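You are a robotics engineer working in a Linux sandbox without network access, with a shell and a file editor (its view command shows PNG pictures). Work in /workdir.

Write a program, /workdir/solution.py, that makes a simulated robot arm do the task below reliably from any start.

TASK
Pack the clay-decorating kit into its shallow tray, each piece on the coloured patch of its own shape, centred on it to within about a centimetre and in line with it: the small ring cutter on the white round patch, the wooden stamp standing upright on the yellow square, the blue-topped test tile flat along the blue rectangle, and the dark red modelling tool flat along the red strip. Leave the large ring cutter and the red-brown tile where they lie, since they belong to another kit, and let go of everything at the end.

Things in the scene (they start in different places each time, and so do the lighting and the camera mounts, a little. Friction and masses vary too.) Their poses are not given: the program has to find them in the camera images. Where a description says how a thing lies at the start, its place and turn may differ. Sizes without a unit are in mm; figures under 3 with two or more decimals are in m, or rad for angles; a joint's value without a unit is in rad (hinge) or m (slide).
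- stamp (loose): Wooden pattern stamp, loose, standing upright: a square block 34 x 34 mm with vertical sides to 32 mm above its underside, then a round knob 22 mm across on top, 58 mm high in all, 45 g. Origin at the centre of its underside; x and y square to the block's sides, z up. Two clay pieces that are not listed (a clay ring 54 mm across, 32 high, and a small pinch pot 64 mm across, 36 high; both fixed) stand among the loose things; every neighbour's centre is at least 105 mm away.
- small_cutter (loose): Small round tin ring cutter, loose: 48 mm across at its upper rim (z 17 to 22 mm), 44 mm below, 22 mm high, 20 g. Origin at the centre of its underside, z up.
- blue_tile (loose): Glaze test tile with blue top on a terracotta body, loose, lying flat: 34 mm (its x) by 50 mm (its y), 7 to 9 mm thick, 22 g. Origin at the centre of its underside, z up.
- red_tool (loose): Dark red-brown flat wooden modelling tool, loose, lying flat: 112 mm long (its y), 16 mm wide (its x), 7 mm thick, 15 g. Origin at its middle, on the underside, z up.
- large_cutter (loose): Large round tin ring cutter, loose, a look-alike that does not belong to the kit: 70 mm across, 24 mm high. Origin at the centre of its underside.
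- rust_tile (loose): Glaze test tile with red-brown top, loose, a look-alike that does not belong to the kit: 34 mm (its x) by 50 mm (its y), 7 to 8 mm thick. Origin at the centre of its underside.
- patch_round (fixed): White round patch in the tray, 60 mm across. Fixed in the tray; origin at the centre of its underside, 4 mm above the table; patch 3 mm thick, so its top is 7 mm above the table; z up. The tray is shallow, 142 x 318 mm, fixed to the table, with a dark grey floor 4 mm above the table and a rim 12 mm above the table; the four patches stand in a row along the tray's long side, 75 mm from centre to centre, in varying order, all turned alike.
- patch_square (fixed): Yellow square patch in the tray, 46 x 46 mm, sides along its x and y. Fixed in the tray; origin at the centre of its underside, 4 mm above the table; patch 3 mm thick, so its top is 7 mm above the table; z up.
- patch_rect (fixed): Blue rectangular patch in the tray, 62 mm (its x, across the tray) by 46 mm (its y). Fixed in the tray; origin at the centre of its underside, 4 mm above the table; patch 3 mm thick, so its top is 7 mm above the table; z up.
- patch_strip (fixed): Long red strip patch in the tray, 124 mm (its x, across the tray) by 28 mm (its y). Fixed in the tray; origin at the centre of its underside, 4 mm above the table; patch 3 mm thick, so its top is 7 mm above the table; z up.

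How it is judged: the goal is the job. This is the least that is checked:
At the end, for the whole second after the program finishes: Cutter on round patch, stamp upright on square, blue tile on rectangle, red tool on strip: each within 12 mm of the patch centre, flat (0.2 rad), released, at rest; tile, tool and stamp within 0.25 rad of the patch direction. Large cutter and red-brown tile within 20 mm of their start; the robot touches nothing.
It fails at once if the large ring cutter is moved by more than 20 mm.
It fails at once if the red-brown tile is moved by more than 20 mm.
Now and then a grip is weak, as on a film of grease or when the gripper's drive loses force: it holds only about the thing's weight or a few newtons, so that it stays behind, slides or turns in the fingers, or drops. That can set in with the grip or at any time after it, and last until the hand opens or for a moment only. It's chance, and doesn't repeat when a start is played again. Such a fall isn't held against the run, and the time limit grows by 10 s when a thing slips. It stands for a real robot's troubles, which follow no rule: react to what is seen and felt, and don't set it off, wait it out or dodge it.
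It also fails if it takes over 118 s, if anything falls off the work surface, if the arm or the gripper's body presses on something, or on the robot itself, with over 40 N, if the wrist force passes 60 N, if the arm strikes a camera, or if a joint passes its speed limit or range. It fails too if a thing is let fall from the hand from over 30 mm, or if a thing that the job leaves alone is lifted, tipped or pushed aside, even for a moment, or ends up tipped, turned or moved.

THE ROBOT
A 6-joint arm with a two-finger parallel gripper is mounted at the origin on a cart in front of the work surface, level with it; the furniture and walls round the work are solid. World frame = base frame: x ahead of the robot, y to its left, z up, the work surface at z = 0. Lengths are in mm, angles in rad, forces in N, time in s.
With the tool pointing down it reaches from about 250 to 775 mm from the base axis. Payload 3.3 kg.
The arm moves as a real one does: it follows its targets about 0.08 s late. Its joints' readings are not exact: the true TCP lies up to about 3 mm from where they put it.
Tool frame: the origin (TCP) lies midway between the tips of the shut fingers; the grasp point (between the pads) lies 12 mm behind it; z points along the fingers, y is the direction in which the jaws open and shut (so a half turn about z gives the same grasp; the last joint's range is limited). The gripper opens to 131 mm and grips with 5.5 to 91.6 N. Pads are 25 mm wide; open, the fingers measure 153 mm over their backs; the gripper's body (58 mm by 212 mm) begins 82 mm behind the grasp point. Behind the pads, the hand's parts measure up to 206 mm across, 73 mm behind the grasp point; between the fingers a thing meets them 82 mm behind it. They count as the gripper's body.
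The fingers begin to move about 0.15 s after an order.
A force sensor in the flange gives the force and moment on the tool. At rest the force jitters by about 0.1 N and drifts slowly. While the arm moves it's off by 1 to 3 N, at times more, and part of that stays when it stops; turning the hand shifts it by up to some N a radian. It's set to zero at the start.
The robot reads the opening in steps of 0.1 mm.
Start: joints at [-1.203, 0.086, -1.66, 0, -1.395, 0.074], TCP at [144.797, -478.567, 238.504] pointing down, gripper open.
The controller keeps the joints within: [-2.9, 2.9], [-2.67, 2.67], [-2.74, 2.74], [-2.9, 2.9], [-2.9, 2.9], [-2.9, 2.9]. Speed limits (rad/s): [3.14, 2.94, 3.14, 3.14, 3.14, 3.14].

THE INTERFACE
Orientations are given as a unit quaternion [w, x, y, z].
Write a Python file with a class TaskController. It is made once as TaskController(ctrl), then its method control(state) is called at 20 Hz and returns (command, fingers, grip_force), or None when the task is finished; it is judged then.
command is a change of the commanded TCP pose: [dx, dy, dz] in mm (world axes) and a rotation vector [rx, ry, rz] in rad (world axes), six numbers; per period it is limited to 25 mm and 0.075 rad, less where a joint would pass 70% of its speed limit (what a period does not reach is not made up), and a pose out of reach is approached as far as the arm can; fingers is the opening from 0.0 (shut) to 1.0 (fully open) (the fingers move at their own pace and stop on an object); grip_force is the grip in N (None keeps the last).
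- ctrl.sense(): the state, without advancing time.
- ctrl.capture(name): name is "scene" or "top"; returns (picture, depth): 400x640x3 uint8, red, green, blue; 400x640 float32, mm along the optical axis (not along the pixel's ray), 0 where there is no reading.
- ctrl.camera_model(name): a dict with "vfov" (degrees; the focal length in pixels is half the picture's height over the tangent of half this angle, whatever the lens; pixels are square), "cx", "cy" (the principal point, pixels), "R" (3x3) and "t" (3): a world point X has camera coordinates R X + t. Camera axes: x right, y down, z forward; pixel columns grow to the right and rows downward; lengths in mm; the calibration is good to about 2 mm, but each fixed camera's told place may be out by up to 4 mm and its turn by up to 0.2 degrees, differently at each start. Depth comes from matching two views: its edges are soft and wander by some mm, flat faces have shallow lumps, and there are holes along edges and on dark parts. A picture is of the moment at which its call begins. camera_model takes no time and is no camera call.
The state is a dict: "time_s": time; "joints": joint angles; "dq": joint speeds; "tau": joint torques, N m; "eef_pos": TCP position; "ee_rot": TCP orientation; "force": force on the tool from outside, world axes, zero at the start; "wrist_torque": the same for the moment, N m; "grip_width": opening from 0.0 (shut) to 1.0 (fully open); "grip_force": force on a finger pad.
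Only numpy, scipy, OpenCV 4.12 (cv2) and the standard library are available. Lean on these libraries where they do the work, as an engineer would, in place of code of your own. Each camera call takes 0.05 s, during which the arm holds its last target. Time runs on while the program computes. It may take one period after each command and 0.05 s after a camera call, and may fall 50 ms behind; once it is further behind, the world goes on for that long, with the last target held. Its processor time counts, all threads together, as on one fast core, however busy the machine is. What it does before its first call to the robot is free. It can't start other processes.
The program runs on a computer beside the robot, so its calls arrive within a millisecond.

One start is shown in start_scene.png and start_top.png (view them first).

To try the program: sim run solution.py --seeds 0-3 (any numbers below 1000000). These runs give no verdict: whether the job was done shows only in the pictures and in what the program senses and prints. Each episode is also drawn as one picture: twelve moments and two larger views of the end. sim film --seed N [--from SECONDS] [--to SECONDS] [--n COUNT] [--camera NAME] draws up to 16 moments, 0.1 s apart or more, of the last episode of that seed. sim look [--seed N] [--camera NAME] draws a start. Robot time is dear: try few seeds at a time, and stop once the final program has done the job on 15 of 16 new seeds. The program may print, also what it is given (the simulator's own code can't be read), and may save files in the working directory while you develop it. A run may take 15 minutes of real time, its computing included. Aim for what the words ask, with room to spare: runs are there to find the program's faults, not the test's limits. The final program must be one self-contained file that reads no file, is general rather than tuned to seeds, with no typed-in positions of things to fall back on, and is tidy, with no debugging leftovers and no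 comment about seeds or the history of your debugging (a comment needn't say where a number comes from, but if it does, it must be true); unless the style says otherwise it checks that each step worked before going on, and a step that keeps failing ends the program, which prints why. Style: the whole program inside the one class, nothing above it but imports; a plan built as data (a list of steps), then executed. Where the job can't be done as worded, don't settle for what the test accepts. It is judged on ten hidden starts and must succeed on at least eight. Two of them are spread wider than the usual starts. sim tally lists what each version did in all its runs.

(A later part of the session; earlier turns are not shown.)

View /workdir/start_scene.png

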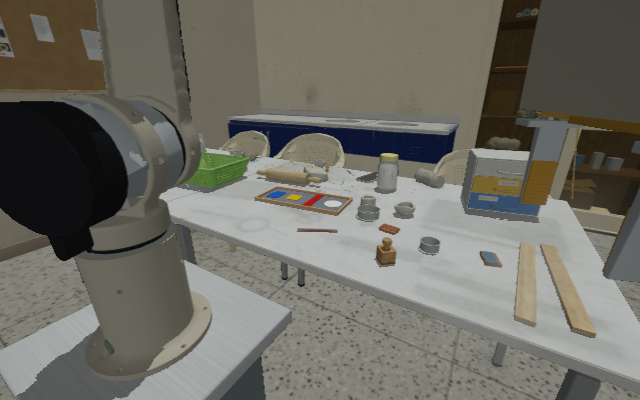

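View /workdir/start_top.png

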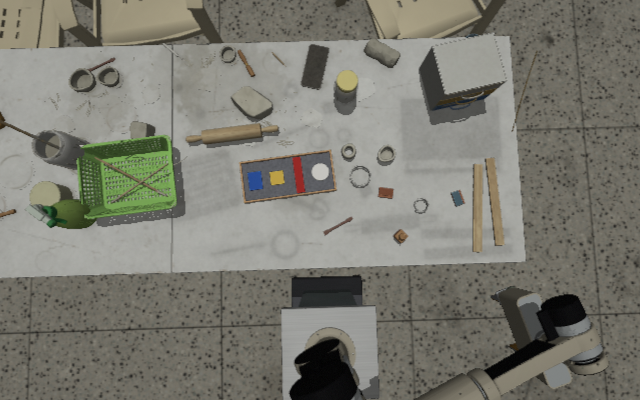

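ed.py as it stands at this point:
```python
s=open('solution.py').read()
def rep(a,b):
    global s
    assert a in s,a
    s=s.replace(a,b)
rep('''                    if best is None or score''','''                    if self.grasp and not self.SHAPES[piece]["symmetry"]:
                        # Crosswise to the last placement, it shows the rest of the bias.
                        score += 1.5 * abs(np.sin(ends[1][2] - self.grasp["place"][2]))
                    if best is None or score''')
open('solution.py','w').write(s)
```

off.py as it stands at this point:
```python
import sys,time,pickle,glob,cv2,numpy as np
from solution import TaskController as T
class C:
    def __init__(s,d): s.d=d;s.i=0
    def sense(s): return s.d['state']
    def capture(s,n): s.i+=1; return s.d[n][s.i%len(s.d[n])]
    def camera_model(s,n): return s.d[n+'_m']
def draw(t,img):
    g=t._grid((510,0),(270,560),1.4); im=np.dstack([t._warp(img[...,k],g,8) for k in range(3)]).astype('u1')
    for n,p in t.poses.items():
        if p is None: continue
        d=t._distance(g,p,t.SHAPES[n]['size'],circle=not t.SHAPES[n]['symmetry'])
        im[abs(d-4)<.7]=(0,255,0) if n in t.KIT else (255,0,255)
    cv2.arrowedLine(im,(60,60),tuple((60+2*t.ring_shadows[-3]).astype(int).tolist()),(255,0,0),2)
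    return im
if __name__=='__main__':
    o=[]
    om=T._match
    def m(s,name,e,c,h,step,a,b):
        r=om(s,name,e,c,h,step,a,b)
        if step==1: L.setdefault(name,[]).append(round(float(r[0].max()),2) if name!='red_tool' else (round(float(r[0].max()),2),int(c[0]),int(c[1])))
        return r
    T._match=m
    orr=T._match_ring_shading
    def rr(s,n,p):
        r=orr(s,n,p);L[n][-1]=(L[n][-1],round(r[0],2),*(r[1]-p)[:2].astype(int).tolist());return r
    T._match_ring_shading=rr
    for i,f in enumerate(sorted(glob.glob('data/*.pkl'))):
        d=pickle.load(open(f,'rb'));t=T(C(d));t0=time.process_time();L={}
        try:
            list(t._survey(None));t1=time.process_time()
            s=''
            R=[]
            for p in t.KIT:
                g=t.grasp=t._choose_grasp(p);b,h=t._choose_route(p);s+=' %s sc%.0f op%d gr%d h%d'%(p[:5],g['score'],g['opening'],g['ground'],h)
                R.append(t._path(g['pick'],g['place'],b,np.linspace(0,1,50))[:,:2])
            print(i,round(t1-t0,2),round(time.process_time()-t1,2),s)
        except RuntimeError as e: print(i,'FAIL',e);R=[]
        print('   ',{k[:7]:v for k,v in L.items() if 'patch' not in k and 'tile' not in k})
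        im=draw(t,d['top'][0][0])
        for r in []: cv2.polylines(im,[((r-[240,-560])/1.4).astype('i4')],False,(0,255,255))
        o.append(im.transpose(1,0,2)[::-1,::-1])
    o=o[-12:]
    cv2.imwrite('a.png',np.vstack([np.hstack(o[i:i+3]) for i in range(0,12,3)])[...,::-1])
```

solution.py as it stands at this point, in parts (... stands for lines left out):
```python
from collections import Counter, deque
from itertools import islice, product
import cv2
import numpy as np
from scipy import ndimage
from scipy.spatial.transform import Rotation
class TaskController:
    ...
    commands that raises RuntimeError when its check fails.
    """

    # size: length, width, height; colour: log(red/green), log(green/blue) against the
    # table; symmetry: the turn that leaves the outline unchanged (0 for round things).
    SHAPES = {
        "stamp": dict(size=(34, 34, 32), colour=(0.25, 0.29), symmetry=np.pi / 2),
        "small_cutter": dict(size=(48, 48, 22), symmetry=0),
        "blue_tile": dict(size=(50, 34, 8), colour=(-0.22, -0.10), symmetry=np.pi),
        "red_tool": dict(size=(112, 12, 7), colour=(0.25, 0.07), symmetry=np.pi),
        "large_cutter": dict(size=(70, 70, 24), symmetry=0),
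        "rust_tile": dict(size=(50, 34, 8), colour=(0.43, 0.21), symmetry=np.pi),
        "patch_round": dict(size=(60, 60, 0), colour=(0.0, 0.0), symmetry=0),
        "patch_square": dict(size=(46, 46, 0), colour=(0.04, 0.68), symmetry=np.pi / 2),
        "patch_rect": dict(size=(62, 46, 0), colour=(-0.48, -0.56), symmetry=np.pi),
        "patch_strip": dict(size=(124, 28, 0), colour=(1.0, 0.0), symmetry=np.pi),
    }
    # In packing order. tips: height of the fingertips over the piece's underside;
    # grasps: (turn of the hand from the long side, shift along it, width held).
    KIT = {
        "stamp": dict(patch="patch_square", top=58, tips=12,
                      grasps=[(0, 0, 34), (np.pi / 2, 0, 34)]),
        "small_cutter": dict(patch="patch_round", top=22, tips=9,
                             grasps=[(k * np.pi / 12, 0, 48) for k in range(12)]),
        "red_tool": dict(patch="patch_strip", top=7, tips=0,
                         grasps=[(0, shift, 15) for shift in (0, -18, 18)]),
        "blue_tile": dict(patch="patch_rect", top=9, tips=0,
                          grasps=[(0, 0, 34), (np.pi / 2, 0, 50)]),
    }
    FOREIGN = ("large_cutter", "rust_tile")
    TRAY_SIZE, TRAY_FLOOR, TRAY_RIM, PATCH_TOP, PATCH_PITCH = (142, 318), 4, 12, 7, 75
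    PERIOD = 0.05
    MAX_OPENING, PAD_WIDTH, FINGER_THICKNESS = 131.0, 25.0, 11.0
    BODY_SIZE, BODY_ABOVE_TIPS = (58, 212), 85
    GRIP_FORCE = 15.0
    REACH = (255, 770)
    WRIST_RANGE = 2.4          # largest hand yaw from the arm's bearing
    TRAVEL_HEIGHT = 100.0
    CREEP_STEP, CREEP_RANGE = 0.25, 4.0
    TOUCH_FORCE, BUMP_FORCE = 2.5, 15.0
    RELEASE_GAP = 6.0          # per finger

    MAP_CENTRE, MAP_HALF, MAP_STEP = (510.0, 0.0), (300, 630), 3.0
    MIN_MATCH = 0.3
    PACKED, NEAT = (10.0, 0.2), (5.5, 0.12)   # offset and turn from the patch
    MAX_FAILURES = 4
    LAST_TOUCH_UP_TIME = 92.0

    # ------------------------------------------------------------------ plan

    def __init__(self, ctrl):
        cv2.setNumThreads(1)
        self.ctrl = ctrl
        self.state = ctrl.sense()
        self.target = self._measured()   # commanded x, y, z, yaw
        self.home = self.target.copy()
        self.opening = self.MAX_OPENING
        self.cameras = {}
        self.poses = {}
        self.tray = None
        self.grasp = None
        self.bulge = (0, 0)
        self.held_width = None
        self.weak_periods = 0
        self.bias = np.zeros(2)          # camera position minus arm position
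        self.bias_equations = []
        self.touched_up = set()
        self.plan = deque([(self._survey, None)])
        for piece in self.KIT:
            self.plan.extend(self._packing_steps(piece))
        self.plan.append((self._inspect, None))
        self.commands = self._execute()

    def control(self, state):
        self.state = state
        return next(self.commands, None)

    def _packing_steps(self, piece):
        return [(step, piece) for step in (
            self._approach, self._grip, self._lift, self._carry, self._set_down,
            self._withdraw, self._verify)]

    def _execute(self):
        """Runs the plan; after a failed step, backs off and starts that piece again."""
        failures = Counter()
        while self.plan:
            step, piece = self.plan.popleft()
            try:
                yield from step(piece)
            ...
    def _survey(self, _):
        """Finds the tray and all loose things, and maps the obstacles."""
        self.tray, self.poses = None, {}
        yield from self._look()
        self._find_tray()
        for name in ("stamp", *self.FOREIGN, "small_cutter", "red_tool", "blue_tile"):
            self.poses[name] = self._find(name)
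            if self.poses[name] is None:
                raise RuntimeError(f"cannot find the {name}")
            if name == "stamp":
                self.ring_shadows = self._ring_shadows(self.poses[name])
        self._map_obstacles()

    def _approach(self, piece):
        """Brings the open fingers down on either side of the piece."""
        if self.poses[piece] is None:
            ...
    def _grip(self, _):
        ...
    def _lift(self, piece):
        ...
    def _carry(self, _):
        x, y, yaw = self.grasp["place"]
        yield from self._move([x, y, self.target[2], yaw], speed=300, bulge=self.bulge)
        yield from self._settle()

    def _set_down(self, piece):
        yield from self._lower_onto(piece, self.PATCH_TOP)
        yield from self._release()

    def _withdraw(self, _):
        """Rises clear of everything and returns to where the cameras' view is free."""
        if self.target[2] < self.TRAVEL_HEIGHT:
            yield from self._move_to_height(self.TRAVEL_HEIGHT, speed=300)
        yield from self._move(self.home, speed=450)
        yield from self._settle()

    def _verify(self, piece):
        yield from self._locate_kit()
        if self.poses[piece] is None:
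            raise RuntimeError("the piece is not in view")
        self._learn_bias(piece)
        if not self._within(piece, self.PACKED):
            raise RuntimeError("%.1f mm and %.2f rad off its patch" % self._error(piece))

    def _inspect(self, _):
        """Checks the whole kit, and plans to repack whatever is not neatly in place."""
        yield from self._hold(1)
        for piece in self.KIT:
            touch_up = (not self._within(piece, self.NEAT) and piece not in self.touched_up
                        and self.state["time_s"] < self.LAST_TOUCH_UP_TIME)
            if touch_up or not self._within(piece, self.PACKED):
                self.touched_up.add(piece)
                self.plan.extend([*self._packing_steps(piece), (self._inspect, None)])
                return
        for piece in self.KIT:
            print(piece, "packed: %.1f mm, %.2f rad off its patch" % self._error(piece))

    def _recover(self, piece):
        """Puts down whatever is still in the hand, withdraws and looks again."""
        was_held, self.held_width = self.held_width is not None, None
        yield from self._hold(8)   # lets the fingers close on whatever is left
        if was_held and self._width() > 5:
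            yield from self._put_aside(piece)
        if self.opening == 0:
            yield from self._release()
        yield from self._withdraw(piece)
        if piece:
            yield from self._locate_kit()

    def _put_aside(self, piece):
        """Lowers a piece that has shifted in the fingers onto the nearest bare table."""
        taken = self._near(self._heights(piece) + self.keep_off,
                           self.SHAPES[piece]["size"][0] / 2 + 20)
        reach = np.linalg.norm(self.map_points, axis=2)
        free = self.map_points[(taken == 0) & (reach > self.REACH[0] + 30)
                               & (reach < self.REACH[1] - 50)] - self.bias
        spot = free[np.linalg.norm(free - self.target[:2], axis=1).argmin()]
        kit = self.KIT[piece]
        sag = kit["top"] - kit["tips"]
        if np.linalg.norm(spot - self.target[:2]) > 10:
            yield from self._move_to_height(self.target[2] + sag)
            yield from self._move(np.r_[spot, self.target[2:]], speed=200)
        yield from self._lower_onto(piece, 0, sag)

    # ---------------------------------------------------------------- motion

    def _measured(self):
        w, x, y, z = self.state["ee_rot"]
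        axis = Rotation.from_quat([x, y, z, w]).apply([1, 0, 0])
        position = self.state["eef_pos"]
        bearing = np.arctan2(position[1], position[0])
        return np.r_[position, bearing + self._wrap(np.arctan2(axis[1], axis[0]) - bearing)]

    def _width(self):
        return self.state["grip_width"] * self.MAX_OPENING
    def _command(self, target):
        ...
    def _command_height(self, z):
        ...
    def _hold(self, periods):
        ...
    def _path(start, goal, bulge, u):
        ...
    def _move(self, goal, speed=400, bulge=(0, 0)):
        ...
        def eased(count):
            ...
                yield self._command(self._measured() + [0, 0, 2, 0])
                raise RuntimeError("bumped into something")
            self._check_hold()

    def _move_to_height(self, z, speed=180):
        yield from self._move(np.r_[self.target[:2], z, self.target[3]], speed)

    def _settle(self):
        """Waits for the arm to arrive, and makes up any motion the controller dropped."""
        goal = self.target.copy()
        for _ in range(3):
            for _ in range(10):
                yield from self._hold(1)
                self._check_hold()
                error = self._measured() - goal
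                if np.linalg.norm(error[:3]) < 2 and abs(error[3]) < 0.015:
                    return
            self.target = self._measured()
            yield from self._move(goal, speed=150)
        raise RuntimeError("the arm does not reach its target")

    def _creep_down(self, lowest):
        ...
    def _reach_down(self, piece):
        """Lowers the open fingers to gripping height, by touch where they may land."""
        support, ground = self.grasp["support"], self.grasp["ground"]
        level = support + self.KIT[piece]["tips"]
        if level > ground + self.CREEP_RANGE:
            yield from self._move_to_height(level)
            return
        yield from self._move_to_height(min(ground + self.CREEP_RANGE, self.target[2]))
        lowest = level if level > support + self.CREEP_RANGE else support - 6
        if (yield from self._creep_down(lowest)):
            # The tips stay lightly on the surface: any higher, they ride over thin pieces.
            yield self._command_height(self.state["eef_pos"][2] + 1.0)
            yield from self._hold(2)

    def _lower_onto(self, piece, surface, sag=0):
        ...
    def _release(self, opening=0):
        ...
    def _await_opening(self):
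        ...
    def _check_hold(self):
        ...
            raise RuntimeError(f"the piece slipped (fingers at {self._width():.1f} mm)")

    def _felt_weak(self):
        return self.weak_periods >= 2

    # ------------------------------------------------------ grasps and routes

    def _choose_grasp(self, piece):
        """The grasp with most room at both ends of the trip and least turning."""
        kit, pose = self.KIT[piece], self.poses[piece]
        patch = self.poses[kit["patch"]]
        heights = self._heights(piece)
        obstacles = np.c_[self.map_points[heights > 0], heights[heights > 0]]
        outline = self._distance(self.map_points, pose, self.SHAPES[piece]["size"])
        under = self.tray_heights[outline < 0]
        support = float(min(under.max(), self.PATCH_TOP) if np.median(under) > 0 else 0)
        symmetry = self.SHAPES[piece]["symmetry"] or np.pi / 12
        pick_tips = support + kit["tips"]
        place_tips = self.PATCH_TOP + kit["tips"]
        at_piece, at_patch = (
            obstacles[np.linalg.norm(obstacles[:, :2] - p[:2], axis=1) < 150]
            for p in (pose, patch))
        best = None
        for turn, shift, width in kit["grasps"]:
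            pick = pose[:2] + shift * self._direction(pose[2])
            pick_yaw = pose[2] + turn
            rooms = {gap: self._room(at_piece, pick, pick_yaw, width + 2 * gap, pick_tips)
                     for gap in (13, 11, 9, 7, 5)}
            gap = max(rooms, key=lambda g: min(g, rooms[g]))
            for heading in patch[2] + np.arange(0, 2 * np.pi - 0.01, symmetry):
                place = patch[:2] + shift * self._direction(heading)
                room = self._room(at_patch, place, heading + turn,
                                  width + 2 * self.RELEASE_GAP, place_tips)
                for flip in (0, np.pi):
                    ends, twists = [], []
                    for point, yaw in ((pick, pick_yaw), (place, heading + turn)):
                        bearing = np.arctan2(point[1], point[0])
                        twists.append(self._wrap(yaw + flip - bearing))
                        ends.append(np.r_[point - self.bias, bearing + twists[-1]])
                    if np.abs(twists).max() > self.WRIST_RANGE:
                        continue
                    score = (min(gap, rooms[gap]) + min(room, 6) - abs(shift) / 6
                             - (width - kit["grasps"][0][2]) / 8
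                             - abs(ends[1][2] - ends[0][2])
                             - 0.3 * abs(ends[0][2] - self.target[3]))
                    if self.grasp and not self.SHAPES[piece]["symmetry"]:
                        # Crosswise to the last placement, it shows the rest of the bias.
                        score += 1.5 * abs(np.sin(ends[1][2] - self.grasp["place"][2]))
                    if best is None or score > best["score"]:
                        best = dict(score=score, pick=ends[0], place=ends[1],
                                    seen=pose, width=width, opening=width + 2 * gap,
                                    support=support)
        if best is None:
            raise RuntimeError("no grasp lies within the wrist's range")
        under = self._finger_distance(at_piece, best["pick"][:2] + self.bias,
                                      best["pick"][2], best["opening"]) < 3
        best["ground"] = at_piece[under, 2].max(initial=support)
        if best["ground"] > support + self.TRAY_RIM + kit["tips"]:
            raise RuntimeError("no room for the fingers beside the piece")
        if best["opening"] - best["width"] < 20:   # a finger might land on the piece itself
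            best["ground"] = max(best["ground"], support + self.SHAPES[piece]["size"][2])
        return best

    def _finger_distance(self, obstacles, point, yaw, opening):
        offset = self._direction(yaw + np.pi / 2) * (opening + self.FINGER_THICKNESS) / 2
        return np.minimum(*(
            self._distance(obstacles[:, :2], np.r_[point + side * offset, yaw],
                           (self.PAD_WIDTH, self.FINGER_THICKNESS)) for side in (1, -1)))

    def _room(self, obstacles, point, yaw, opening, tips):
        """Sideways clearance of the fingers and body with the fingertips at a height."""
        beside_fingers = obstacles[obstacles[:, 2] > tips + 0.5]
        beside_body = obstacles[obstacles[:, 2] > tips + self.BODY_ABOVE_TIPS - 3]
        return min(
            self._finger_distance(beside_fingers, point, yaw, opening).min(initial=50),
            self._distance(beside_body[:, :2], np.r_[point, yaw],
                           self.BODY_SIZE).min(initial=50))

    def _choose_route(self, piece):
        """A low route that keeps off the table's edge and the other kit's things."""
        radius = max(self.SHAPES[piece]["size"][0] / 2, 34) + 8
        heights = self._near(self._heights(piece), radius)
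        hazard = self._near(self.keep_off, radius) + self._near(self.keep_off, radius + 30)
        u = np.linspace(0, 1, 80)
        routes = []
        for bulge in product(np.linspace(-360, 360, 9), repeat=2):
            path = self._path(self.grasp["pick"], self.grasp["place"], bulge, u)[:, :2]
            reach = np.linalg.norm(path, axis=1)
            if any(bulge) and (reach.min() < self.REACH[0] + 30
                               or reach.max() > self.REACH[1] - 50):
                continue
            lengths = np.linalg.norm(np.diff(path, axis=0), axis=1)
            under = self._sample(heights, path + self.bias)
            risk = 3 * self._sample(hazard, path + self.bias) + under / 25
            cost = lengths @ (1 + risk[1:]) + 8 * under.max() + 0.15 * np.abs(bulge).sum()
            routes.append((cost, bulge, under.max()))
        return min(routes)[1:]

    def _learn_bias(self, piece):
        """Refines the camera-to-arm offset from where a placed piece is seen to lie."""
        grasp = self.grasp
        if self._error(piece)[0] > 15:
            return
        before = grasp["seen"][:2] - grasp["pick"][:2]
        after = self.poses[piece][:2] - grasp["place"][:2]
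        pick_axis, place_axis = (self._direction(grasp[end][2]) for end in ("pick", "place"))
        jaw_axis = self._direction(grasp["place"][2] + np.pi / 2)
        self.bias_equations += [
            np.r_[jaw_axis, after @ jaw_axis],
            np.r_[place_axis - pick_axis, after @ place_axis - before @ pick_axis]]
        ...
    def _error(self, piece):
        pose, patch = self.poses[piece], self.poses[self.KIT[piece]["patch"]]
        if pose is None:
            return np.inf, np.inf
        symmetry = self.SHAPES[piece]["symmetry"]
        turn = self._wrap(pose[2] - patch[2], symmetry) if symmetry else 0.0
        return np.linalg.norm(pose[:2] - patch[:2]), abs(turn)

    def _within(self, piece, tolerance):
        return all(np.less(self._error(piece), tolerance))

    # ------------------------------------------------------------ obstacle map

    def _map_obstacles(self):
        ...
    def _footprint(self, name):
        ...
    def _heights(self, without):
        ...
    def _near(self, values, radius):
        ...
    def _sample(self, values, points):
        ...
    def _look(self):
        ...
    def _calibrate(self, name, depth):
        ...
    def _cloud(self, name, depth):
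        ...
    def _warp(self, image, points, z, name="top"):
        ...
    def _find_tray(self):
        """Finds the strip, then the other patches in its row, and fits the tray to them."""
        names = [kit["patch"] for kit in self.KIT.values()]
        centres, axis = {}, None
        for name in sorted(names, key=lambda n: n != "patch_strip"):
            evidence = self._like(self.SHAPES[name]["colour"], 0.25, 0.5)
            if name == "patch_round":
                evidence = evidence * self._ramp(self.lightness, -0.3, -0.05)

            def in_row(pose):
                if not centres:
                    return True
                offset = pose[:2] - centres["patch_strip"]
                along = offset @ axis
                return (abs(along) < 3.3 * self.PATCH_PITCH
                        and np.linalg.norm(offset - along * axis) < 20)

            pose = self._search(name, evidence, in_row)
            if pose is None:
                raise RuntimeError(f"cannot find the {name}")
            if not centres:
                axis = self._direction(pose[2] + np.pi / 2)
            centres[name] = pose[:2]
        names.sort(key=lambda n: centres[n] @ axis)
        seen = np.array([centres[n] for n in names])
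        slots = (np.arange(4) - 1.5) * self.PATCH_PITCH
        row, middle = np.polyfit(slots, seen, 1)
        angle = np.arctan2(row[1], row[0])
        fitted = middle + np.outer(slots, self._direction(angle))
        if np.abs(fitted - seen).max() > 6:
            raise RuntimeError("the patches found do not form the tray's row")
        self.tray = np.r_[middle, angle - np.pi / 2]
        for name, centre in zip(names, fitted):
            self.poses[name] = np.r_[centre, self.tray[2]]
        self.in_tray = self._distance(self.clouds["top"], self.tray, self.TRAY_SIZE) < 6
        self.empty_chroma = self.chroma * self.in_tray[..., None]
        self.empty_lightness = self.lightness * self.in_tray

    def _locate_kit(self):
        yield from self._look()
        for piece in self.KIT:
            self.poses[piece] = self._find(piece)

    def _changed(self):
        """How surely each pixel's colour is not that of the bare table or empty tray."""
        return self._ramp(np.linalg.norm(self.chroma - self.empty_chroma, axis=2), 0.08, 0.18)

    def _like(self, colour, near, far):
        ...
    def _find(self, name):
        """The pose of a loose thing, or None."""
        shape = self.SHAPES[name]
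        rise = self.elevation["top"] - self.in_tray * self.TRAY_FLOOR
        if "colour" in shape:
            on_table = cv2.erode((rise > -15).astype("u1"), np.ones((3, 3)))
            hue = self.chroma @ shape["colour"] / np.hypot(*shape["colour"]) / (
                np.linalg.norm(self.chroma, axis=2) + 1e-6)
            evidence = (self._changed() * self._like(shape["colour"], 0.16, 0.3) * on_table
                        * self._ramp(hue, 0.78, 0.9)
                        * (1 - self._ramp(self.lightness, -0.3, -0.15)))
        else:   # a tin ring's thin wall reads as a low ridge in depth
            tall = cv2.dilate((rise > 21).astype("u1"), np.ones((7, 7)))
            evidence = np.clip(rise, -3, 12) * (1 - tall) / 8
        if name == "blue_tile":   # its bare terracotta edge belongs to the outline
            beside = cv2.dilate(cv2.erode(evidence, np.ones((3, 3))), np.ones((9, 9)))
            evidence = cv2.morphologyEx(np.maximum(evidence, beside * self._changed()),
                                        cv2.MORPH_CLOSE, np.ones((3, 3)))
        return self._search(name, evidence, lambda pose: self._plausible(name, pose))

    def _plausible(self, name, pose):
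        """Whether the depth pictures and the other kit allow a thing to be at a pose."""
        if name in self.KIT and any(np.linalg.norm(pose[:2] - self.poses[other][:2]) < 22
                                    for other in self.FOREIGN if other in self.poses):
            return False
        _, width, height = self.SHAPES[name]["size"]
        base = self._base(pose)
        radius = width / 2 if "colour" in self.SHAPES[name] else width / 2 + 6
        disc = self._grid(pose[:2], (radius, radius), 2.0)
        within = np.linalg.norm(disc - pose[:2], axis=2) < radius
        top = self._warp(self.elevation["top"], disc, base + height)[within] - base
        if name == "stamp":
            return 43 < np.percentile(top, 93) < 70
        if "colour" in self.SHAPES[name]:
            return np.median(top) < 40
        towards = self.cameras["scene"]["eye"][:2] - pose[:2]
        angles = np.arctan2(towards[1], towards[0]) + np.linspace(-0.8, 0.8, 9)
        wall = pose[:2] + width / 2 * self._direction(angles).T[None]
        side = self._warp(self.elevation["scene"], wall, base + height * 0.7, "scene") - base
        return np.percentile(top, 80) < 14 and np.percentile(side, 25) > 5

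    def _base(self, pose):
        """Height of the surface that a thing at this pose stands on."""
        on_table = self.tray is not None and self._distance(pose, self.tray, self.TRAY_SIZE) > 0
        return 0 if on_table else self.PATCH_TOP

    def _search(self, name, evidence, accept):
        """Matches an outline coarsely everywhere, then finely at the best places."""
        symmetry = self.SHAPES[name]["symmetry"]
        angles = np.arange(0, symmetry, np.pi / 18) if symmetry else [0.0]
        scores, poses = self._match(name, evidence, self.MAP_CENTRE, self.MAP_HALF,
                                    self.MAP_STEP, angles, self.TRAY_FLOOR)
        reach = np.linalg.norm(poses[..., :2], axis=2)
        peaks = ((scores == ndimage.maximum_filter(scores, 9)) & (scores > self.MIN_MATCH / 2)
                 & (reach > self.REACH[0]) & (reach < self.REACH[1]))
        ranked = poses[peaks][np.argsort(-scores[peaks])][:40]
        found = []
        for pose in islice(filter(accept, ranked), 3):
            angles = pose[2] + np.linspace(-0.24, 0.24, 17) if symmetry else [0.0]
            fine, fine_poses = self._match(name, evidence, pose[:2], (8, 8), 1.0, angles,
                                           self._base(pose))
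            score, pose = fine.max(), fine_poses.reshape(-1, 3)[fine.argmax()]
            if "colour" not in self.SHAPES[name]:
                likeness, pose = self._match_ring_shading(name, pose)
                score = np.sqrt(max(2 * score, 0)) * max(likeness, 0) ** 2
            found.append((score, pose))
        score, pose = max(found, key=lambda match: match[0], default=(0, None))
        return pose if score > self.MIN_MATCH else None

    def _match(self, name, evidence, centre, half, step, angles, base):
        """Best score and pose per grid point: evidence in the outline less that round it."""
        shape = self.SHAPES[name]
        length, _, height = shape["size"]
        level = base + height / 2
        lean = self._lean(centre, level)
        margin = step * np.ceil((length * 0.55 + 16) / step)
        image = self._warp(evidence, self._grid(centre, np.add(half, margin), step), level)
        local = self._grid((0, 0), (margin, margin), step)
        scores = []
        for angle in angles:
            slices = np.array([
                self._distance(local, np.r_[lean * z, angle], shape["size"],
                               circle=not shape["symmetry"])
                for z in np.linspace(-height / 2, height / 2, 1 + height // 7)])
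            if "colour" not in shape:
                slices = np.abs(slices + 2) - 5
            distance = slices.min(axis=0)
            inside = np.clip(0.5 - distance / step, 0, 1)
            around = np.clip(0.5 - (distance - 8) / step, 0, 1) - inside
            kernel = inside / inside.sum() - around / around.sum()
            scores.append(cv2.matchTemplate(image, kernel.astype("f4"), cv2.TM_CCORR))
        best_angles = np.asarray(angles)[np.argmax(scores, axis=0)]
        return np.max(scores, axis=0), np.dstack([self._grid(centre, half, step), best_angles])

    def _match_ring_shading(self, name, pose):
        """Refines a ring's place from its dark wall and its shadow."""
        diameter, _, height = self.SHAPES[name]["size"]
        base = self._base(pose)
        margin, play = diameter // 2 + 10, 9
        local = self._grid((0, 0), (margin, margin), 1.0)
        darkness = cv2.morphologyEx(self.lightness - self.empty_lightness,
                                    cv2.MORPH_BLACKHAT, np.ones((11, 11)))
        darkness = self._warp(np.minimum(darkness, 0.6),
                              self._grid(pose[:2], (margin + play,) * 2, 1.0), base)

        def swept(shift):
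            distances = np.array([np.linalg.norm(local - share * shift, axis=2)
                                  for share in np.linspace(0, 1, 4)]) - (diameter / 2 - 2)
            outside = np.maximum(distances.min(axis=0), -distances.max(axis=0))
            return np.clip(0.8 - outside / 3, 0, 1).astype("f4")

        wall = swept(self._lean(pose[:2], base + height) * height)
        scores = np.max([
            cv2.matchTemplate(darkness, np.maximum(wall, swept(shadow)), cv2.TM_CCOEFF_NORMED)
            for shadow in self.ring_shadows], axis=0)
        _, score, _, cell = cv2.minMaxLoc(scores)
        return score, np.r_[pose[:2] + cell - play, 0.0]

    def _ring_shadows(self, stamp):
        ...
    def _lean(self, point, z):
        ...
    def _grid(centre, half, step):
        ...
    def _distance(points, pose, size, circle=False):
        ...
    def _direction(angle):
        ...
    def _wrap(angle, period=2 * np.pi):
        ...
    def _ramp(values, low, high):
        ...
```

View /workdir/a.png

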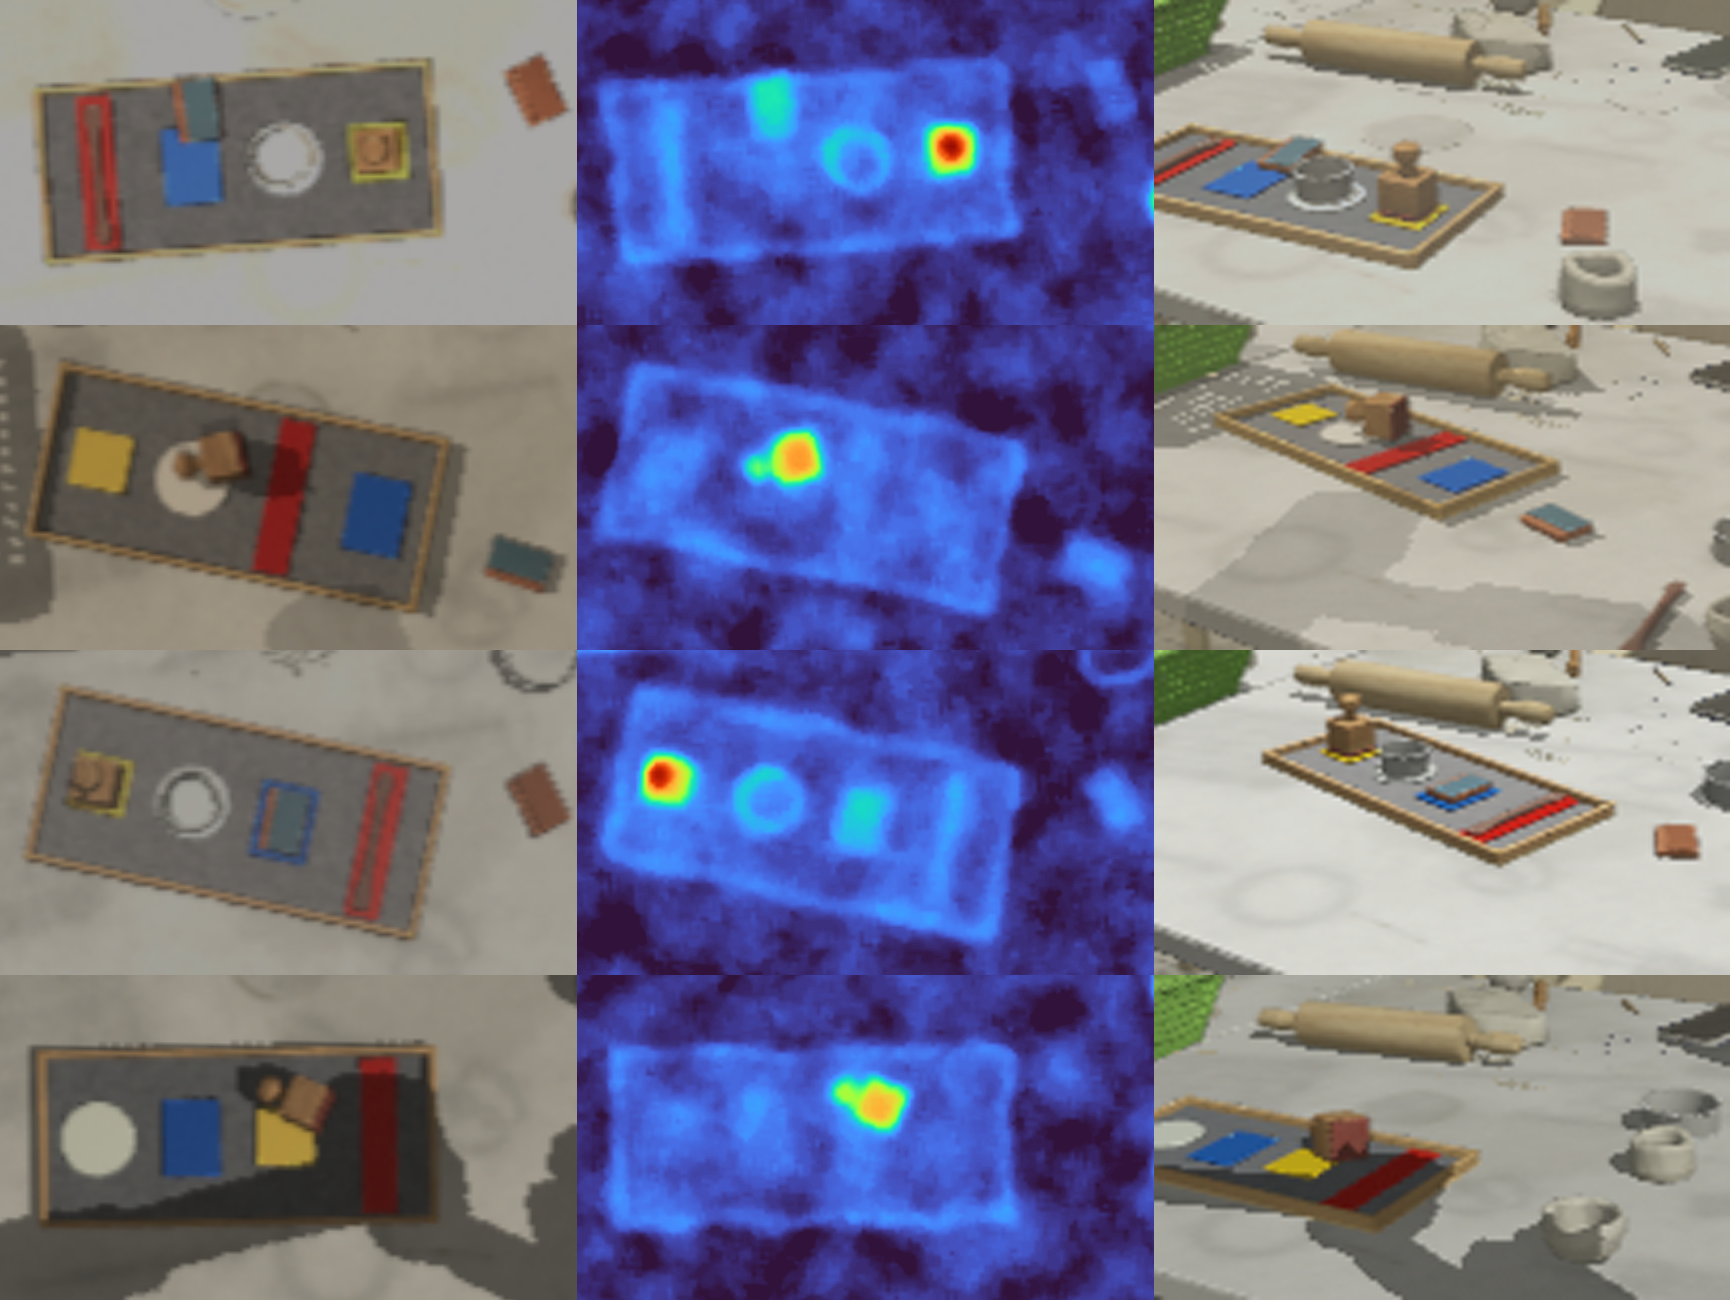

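```bash
cd /workdir; cat > ed.py <<'E'
s=open('solution.py').read()
def rep(a,b):
    global s
    assert s.count(a)==1,a
    s=s.replace(a,b)
# ---- plan
rep('''    def _packing_steps(self, piece):
        return [(step, piece) for step in (
            self._approach, self._grip, self._lift, self._carry, self._set_down,
            self._withdraw, self._verify)]
''','''    def _packing_steps(self, piece):
        fetch = [self._approach, self._grip, self._lift, self._carry]
        steps = [*fetch, self._set_down, self._withdraw, self._verify]
        if self._toppled(piece):
            steps = [*fetch, self._stand_up, self._withdraw, self._verify_upright, *steps]
        return [(step, piece) for step in steps]
''')
rep("        self.tray = None\n        self.grasp = None\n","        self.tray = None\n        self.stamp_lying = False\n        self.tilted = False\n        self.grasp = None\n        self.tried_grasps = Counter()\n")
rep("speed=300, bulge","speed=250, bulge")
rep('''    def _withdraw(self, _):''','''    def _stand_up(self, _):
        """Tilts the lying stamp past its balance and lets it settle on its base."""
        yield from self._move_to_height(self.TRAVEL_HEIGHT)
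        yield from self._tilt(self.RIGHTING_TILT)
        yield from self._move_to_height(self.RIGHTING_HEIGHT + 10, speed=120)
        if (yield from self._creep_down(self.RIGHTING_HEIGHT - 3)):
            yield self._command_height(self.state["eef_pos"][2] + 0.8)
        yield from self._release(70)
        yield from self._hold(8)

    def _withdraw(self, _):''')
rep('''speed=300)
        yield from self._move(self.home''','''speed=300)
        if self.tilted:
            yield from self._tilt(0.0)
        yield from self._move(self.home''')
rep('''    def _inspect(self, _):''','''    def _verify_upright(self, piece):
        yield from self._locate_kit()
        if self.poses[piece] is None or self.stamp_lying:
            raise RuntimeError("it is not standing")

    def _inspect(self, _):''')
rep('''        if was_held and self._width() > 5:
''','''        if was_held and self._width() > 5 and not self.tilted:
''')
rep('''    def _settle(self):''','''    def _tilt(self, angle):
        """Turns about the jaws' axis until the hand's front has risen by an angle."""
        yield from self._hold(4)
        self.tilted = True
        goal = Rotation.from_euler("xyz", [np.pi, -angle, self.grasp["knob_heading"]])
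        if np.cos(self.target[3] - self.grasp["knob_heading"]) < 0:
            goal = goal * Rotation.from_euler("z", np.pi)
        turn = (goal * self._orientation().inv()).as_rotvec()
        u = np.linspace(0, 1, 45)
        for share in np.diff(u * u * (3 - 2 * u)):
            yield np.r_[0, 0, 0, share * turn], *self._command(self.target)[1:]
            self._check_hold()
        self.tilted = angle != 0

    def _settle(self):''')
rep('''    def _measured(self):
        w, x, y, z = self.state["ee_rot"]
        axis = Rotation.from_quat([x, y, z, w]).apply([1, 0, 0])
''','''    def _orientation(self):
        return Rotation.from_quat(np.roll(self.state["ee_rot"], -1))

    def _measured(self):
        axis = self._orientation().apply([1, 0, 0])
''')
rep('''    RELEASE_GAP = 6.0          # per finger
''','''    RELEASE_GAP = 6.0          # per finger
    RIGHTING_TILT = 1.17       # turn that brings a lying stamp well past its balance
    RIGHTING_HEIGHT = 20.0     # of the fingertips when its edge then meets the table
''')
rep('''        lowest = level if level > support + self.CREEP_RANGE else support - 6
        if (yield from self._creep_down(lowest)):
''','''        thin = level == support
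        touched = False
        if thin and support > 0:
            # The fingers close in first, or they would land beside the patch and grip that.
            touched = yield from self._creep_down(support + 3)
            self.opening = self.grasp["width"] + 6
            yield from self._hold(6)
        if touched or (yield from self._creep_down(support - 6 if thin else level)):
''')
a=s.index("    def _choose_grasp(self");b=s.index("    def _choose_route(self")
s=s[:a]+'''    def _choose_grasp(self, piece):
        """The grasp with most room at both ends of the trip and least turning."""
        kit, shape, pose = self.KIT[piece], self.SHAPES[piece], self.poses[piece]
        heights = self._heights(piece)
        obstacles = np.c_[self.map_points[heights > 0], heights[heights > 0]]
        under = self.tray_heights[self._footprint(piece) < 0]
        support = float(min(under.max(), self.PATCH_TOP) if np.median(under) > 0 else 0)
        if self._toppled(piece):
            goal, symmetry = self._righting_place(obstacles), 2 * np.pi
            grasps = kit["grasps"][:1]
        else:
            goal, symmetry = self.poses[kit["patch"]], shape["symmetry"] or np.pi / 12
            grasps = kit["grasps"]
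        at_piece, at_goal = (obstacles[np.linalg.norm(obstacles[:, :2] - p[:2], axis=1) < 150]
                             for p in (pose, goal))
        options = []
        for turn, shift, width in grasps:
            pick = np.r_[pose[:2] + shift * self._direction(pose[2]), pose[2] + turn]
            rooms = {gap: min(gap, self._room(at_piece, pick, width, gap, support + kit["tips"]))
                     for gap in (13, 11, 9, 7, 5)}
            gap = max(rooms, key=rooms.get)
            key = (piece, turn, shift)
            merit = (rooms[gap] - abs(shift) / 6 - (width - grasps[0][2]) / 8
                     - 5 * self.tried_grasps[key])
            for heading in goal[2] + np.arange(0, 2 * np.pi - 0.01, symmetry):
                place = np.r_[goal[:2] + shift * self._direction(heading), heading + turn]
                room = self._room(at_goal, place, width, self.RELEASE_GAP,
                                  self.PATCH_TOP + kit["tips"])
                for flip in (0, np.pi):
                    start, end = self._for_arm(pick, flip), self._for_arm(place, flip)
                    if start is None or end is None:
                        continue
                    score = (merit + min(room, 6) - abs(end[2] - start[2])
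                             - 0.3 * abs(start[2] - self.target[3]))
                    if self.grasp and not shape["symmetry"]:
                        # Crosswise to the last placement, it shows the rest of the bias.
                        score += 1.5 * abs(np.sin(end[2] - self.grasp["place"][2]))
                    beneath = self._finger_distance(at_piece, pick, width, gap) < 3
                    options.append(dict(
                        score=score, key=key, pick=start, place=end, seen=pose, width=width,
                        opening=width + 2 * gap, support=support, knob_heading=heading,
                        ground=at_piece[beneath, 2].max(initial=support)))
        if not options:
            raise RuntimeError("no grasp lies within the wrist's range")
        best = max(options, key=lambda option: option["score"])
        if best["ground"] > support + self.TRAY_RIM + kit["tips"]:
            raise RuntimeError("no room for the fingers beside the piece")
        if best["opening"] - best["width"] < 20:   # a finger might land on the piece itself
            best["ground"] = max(best["ground"], support + shape["size"][2])
        return best

    def _for_arm(self, pose, flip):
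        """A seen hand pose as the arm must be told it; None if the wrist can't turn so."""
        bearing = np.arctan2(pose[1], pose[0])
        twist = self._wrap(pose[2] + flip - bearing)
        if abs(twist) > self.WRIST_RANGE:
            return None
        return np.r_[pose[:2] - self.bias, bearing + twist]

    def _finger_distance(self, obstacles, pose, width, gap):
        """Distance of obstacles from the area that the fingers sweep in closing."""
        sweep = (self.PAD_WIDTH, gap + self.FINGER_THICKNESS)
        offset = np.r_[self._direction(pose[2] + np.pi / 2) * (width + sweep[1]) / 2, 0]
        return np.minimum(self._distance(obstacles, pose + offset, sweep),
                          self._distance(obstacles, pose - offset, sweep))

    def _room(self, obstacles, pose, width, gap, tips):
        """Sideways clearance of the fingers and body with the fingertips at a height."""
        by_fingers = obstacles[obstacles[:, 2] > tips + 0.5]
        by_body = obstacles[obstacles[:, 2] > tips + self.BODY_ABOVE_TIPS - 3]
        return min(self._finger_distance(by_fingers, pose, width, gap).min(initial=50),
                   self._distance(by_body, pose, self.BODY_SIZE).min(initial=50))

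    def _bare_table(self, piece, radius):
        """Map points in easy reach with nothing but that piece within a radius."""
        taken = self._near(self._heights(piece) + self.keep_off, radius)
        reach = np.linalg.norm(self.map_points, axis=2)
        return self.map_points[(taken == 0) & (reach > self.REACH[0] + 30)
                               & (reach < self.REACH[1] - 50)]

    def _righting_place(self, obstacles):
        """The nearest bare spot, and knob direction, where the tilted hand has room."""
        spots = self._bare_table("stamp", 60)[::12]
        spots = spots[np.abs(np.linalg.norm(spots, axis=1) - 510) < 150]
        spots = spots[np.argsort(np.linalg.norm(spots - self.poses["stamp"][:2], axis=1))]
        for spot, side in product(spots, (np.pi / 2, -np.pi / 2)):
            heading = np.arctan2(spot[1], spot[0]) + side
            offsets = obstacles[:, :2] - spot
            behind = -offsets @ self._direction(heading)
            beside = np.abs(offsets @ self._direction(heading + np.pi / 2))
            underside = (self.RIGHTING_HEIGHT + np.maximum(behind, 90) / np.tan(self.RIGHTING_TILT)
                         - self.BODY_SIZE[0] / 2 / np.sin(self.RIGHTING_TILT))
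            if not np.any((behind > 0) & (behind < 550) & (beside < self.BODY_SIZE[1] / 2 + 15)
                          & (obstacles[:, 2] > underside - 10)):
                return np.r_[spot, heading]
        raise RuntimeError("no room to stand the stamp up")

'''+s[b:]
rep('''        taken = self._near(self._heights(piece) + self.keep_off,
                           self.SHAPES[piece]["size"][0] / 2 + 20)
        reach = np.linalg.norm(self.map_points, axis=2)
        free = self.map_points[(taken == 0) & (reach > self.REACH[0] + 30)
                               & (reach < self.REACH[1] - 50)] - self.bias
''','''        free = self._bare_table(piece, self.SHAPES[piece]["size"][0] / 2 + 20) - self.bias
''')
rep('''> 8:
            raise''','''> 8:
            self.tried_grasps[self.grasp["key"]] += 1
            raise''')
s=s.replace("tried_grasps","missed_grasps")
rep('''        if pose is None:
            return np.inf, np.inf''','''        if pose is None or self._toppled(piece):
            return np.inf, np.inf''')
rep('''    def _within(self''','''    def _toppled(self, piece):
        return piece == "stamp" and self.stamp_lying

    def _within(self''')
rep('''            self.poses[piece] = self._find(piece)
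''','''            self.poses[piece] = self._find(piece)
        stamp = self.poses["stamp"]
        self.stamp_lying = stamp is not None and np.percentile(self._tops(stamp, 17, 32), 93) < 42
        if self.stamp_lying:   # its direction is then that of the knob
            stamp[2] = max(stamp[2] + np.arange(4) * np.pi / 2, key=lambda angle: self._tops(
                stamp + np.r_[31 * self._direction(angle), 0], 7, 25).mean())
''')
rep('''        base = self._base(pose)
        radius = width / 2 if "colour" in self.SHAPES[name] else width / 2 + 6
        disc = self._grid(pose[:2], (radius, radius), 2.0)
        within = np.linalg.norm(disc - pose[:2], axis=2) < radius
        top = self._warp(self.elevation["top"], disc, base + height)[within] - base
        if name == "stamp":
            return 43 < np.percentile(top, 93) < 70
        if "colour" in self.SHAPES[name]:
            return np.median(top) < 40
''','''        if name == "stamp":
            return 25 < np.percentile(self._tops(pose, width / 2, height), 93) < 70
        if "colour" in self.SHAPES[name]:
            return np.median(self._tops(pose, width / 2, height)) < 40
        base = self._base(pose)
        top = self._tops(pose, width / 2 + 6, height)
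''')
rep('''    def _base(self, pose):''','''    def _tops(self, pose, radius, height):
        """Heights read from above in a disc, over the surface there."""
        base = self._base(pose)
        disc = self._grid(pose[:2], (radius, radius), 2.0)
        within = np.linalg.norm(disc - pose[:2], axis=2) < radius
        return self._warp(self.elevation["top"], disc, base + height)[within] - base

    def _base(self, pose):''')
a=s.index("        names = [kit[");b=s.index("            pose = self._search(name, evidence, in_row)")
s=s[:a]+'''        names = ["patch_strip", "patch_rect", "patch_square", "patch_round"]
        centres, axis = {}, None

        def in_row(pose):
            if not centres:
                return True
            offset = pose[:2] - centres["patch_strip"]
            along = offset @ axis
            return (abs(along) < 3.3 * self.PATCH_PITCH
                    and abs(self._wrap(along, self.PATCH_PITCH)) < 15
                    and np.linalg.norm(offset - along * axis) < 20
                    and all(np.linalg.norm(pose[:2] - c) > 40 for c in centres.values()))

        for name in names:
            colour = self.SHAPES[name].get("colour")
            evidence = self._like(colour, 0.28, 0.55) if colour else 2 * self.lightness
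'''+s[b:]
rep('''size=(60, 60, 0), colour=(0.0, 0.0), symmetry=0''','''size=(60, 60, 0), symmetry=0''')
rep('''size=(48, 48, 22), symmetry=0''','''size=(48, 48, 22), symmetry=0''')
rep('''if "colour" not in self.SHAPES[name]:
                likeness''','''if name in self.RINGS:
                likeness''')
rep('''if "colour" not in shape:
                slices''','''if name in self.RINGS:
                slices''')
rep('''        if "colour" in shape:
''','''        if name not in self.RINGS:
''')
rep('''        if "colour" in self.SHAPES[name]:''','''        if name not in self.RINGS:''')
rep('''    FOREIGN =''','''    RINGS = ("small_cutter", "large_cutter")
    FOREIGN =''')
open('solution.py','w').write(s)
E
python3 ed.py; cat > v8.py <<'E'
from off import *
for f in sorted(glob.glob('drops/*.pkl')+glob.glob('old/*.pkl')):
    L,tr=pickle.load(open(f,'rb'));t=T(C(L[0]));list(t._survey(None));u=np.percentile(t._tops(t.poses['stamp'],17,32),93);t.ctrl=C(L[-1]);list(t._locate_kit())
    print(f[-8:],u.round(),np.percentile(t._tops(t.poses['stamp'],17,32),93).round(),t.stamp_lying,t.poses['stamp'].round(2),[np.round(t._error(p),2).tolist() for p in t.KIT])
    for p in t.KIT:
        if not t._within(p,t.PACKED) and t._error(p)[0]<60 or t._toppled(p):
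            t0=time.time();print('    ',p,t._choose_grasp(p),time.time()-t0)
E
OMP_NUM_THREADS=1 python3 v8.py; sed -i "s/if 'patch' not in k and 'tile' not in k/if 'patch' in k/" off.py; OMP_NUM_THREADS=1 python3 off.py | sed 's/patch_//g'
```

```text
7410.pkl 48.0 49.0 False [4.53e+02 7.90e+01 1.10e-01] [[1.44, 0.04], [4.48, 0.0], [0.44, 0.01], [44.45, 0.04]]
     blue_tile {'score': np.float64(12.270194194168516), 'key': ('blue_tile', 0, 0), 'pick': array([4.85000000e+02, 2.24000000e+02, 1.14532925e-01]), 'place': array([4.40696621e+02, 2.27645067e+02, 7.48265676e-02]), 'seen': array([4.85000000e+02, 2.24000000e+02, 1.14532925e-01]), 'width': 34, 'opening': 60, 'support': 7.0, 'knob_heading': np.float64(0.07482656762558193), 'ground': np.float64(7.0)} 0.00658416748046875
8029.pkl 50.0 35.0 True [592.   228.     1.72] [[inf, inf], [408.92, 0.0], [350.63, 0.34], [121.7, 1.45]]
     stamp {'score': np.float64(18.545451408681643), 'key': ('stamp', 0, 0), 'pick': array([592.       , 228.       ,  -1.4262634]), 'place': array([441.        , 273.        ,  -1.01648883]), 'seen': array([592.        , 228.        ,   1.71532925]), 'width': 34, 'opening': 60, 'support': 7.0, 'knob_heading': np.float64(2.125103822996448), 'ground': np.float64(12.0)} 0.0164947509765625
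6183.pkl 48.0 48.0 False [606.   288.     1.46] [[1.56, 0.09], [3.07, 0.0], [1.93, 0.0], [0.99, 0.03]]
3383.pkl 51.0 33.0 True [486.   163.     1.07] [[inf, inf], [696.98, 0.0], [351.95, 1.33], [450.37, 0.62]]
     stamp {'score': np.float64(17.965640019385276), 'key': ('stamp', 0, 0), 'pick': array([486.        , 163.        ,  -2.06986218]), 'place': array([597.        , 183.        ,  -1.27335709]), 'seen': array([486.        , 163.        ,   1.07173048]), 'width': 34, 'opening': 60, 'support': 7.0, 'knob_heading': np.float64(1.8682355625573228), 'ground': np.float64(12.0)} 0.016598939895629883
7636.pkl 51.0 50.0 False [599.   196.     1.46] [[1.61, 0.05], [2.92, 0.0], [3.78, 0.0], [3.39, 0.02]]
7520.pkl 48.0 52.0 False [495.   143.     1.46] [[1.94, 0.02], [2.6, 0.0], [3.6, 0.05], [2.99, 0.02]]
5115.pkl 50.0 49.0 False [5.86e+02 1.81e+02 1.40e-01] [[4.95, 0.01], [4.36, 0.0], [2.84, 0.01], [2.93, 0.01]]
9282.pkl 52.0 50.0 False [4.30e+02 1.29e+02 1.40e-01] [[2.62, 0.0], [2.11, 0.0], [3.43, 0.0], [2.27, 0.06]]
3839.pkl 48.0 50.0 False [593.   165.     1.37] [[0.85, 0.03], [3.58, 0.0], [2.31, 0.0], [0.6, 0.03]]
4772.pkl 52.0 50.0 False [538.   -10.     1.28] [[0.54, 0.05], [1.04, 0.0], [1.05, 0.0], [0.7, 0.06]]
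0 0.9 0.2  stamp sc18 op60 gr0 h12 small sc20 op74 gr0 h12 red_t sc19 op41 gr0 h58 blue_ sc19 op60 gr0 h12
    {'s': [0.86, 0.34], 'r': [1.23, 0.26, 0.23]}
1 1.01 0.22  stamp sc19 op60 gr0 h12 small sc20 op74 gr0 h12 red_t sc14 op33 gr7 h12 blue_ sc18 op60 gr0 h12
    {'s': [0.86], 'r': [1.0, 0.33, 0.27]}
2 0.9 0.18  stamp sc18 op60 gr0 h12 small sc20 op74 gr0 h12 red_t sc18 op41 gr0 h31 blue_ sc18 op60 gr0 h12
    {'s': [0.86], 'r': [1.04]}
3 0.95 0.18  stamp sc18 op60 gr0 h12 small sc20 op74 gr0 h12 red_t sc18 op41 gr0 h30 blue_ sc17 op60 gr0 h30
    {'s': [0.87], 'r': [1.17]}
4 1.18 0.29  stamp sc19 op60 gr0 h12 small sc20 op74 gr0 h12 red_t sc18 op41 gr0 h33 blue_ sc17 op60 gr0 h31
    {'s': [0.87], 'r': [0.71]}
5 0.91 0.22  stamp sc18 op60 gr0 h12 small sc20 op74 gr0 h12 red_t sc15 op37 gr0 h32 blue_ sc18 op60 gr0 h12
    {'s': [0.86], 'r': [0.67]}
6 1.0 0.18  stamp sc19 op60 gr0 h12 small sc20 op74 gr0 h12 red_t sc19 op41 gr0 h24 blue_ sc18 op60 gr0 h32
    {'s': [0.87], 'r': [0.56]}
7 0.84 0.18  stamp sc18 op60 gr0 h32 small sc20 op74 gr0 h12 red_t sc15 op41 gr0 h12 blue_ sc15 op76 gr0 h12
    {'s': [0.87], 'r': [0.66]}
8 0.82 0.19  stamp sc19 op60 gr0 h12 small sc20 op74 gr0 h12 red_t sc18 op41 gr0 h58 blue_ sc17 op76 gr0 h12
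    {'s': [0.87], 'r': [0.82]}
9 1.04 0.17  stamp sc18 op60 gr0 h12 small sc20 op74 gr0 h29 red_t sc17 op41 gr0 h32 blue_ sc17 op60 gr0 h30
    {'s': [0.86], 'r': [0.74]}
10 0.92 0.2  stamp sc19 op60 gr0 h12 small sc20 op74 gr0 h12 red_t sc19 op41 gr0 h12 blue_ sc18 op60 gr0 h33
    {'s': [0.86], 'r': [1.02]}
11 0.93 0.18  stamp sc18 op60 gr0 h12 small sc20 op74 gr0 h12 red_t sc18 op41 gr0 h12 blue_ sc17 op60 gr0 h12
    {'s': [0.86], 'r': [0.94, 0.31]}
12 0.88 0.19  stamp sc19 op60 gr0 h33 small sc20 op74 gr0 h34 red_t sc17 op41 gr0 h34 blue_ sc17 op60 gr0 h31
    {'s': [0.88], 'r': [0.9]}
13 0.82 0.18  stamp sc19 op60 gr0 h12 small sc20 op74 gr0 h29 red_t sc18 op41 gr0 h26 blue_ sc17 op60 gr0 h29
    {'s': [0.86], 'r': [0.95]}
14 1.0 0.18  stamp sc19 op60 gr0 h12 small sc20 op74 gr0 h12 red_t sc17 op41 gr0 h19 blue_ sc17 op60 gr0 h12
    {'s': [0.86], 'r': [0.76]}
15 0.85 0.18  stamp sc18 op60 gr0 h26 small sc20 op74 gr0 h12 red_t sc18 op41 gr0 h32 blue_ sc17 op60 gr0 h32
    {'s': [0.87], 'r': [0.65]}
16 0.86 0.18  stamp sc19 op60 gr0 h12 small sc20 op74 gr0 h12 red_t sc17 op41 gr0 h58 blue_ sc18 op60 gr0 h12
    {'s': [0.87], 'r': [0.98, 0.27, 0.26]}
```

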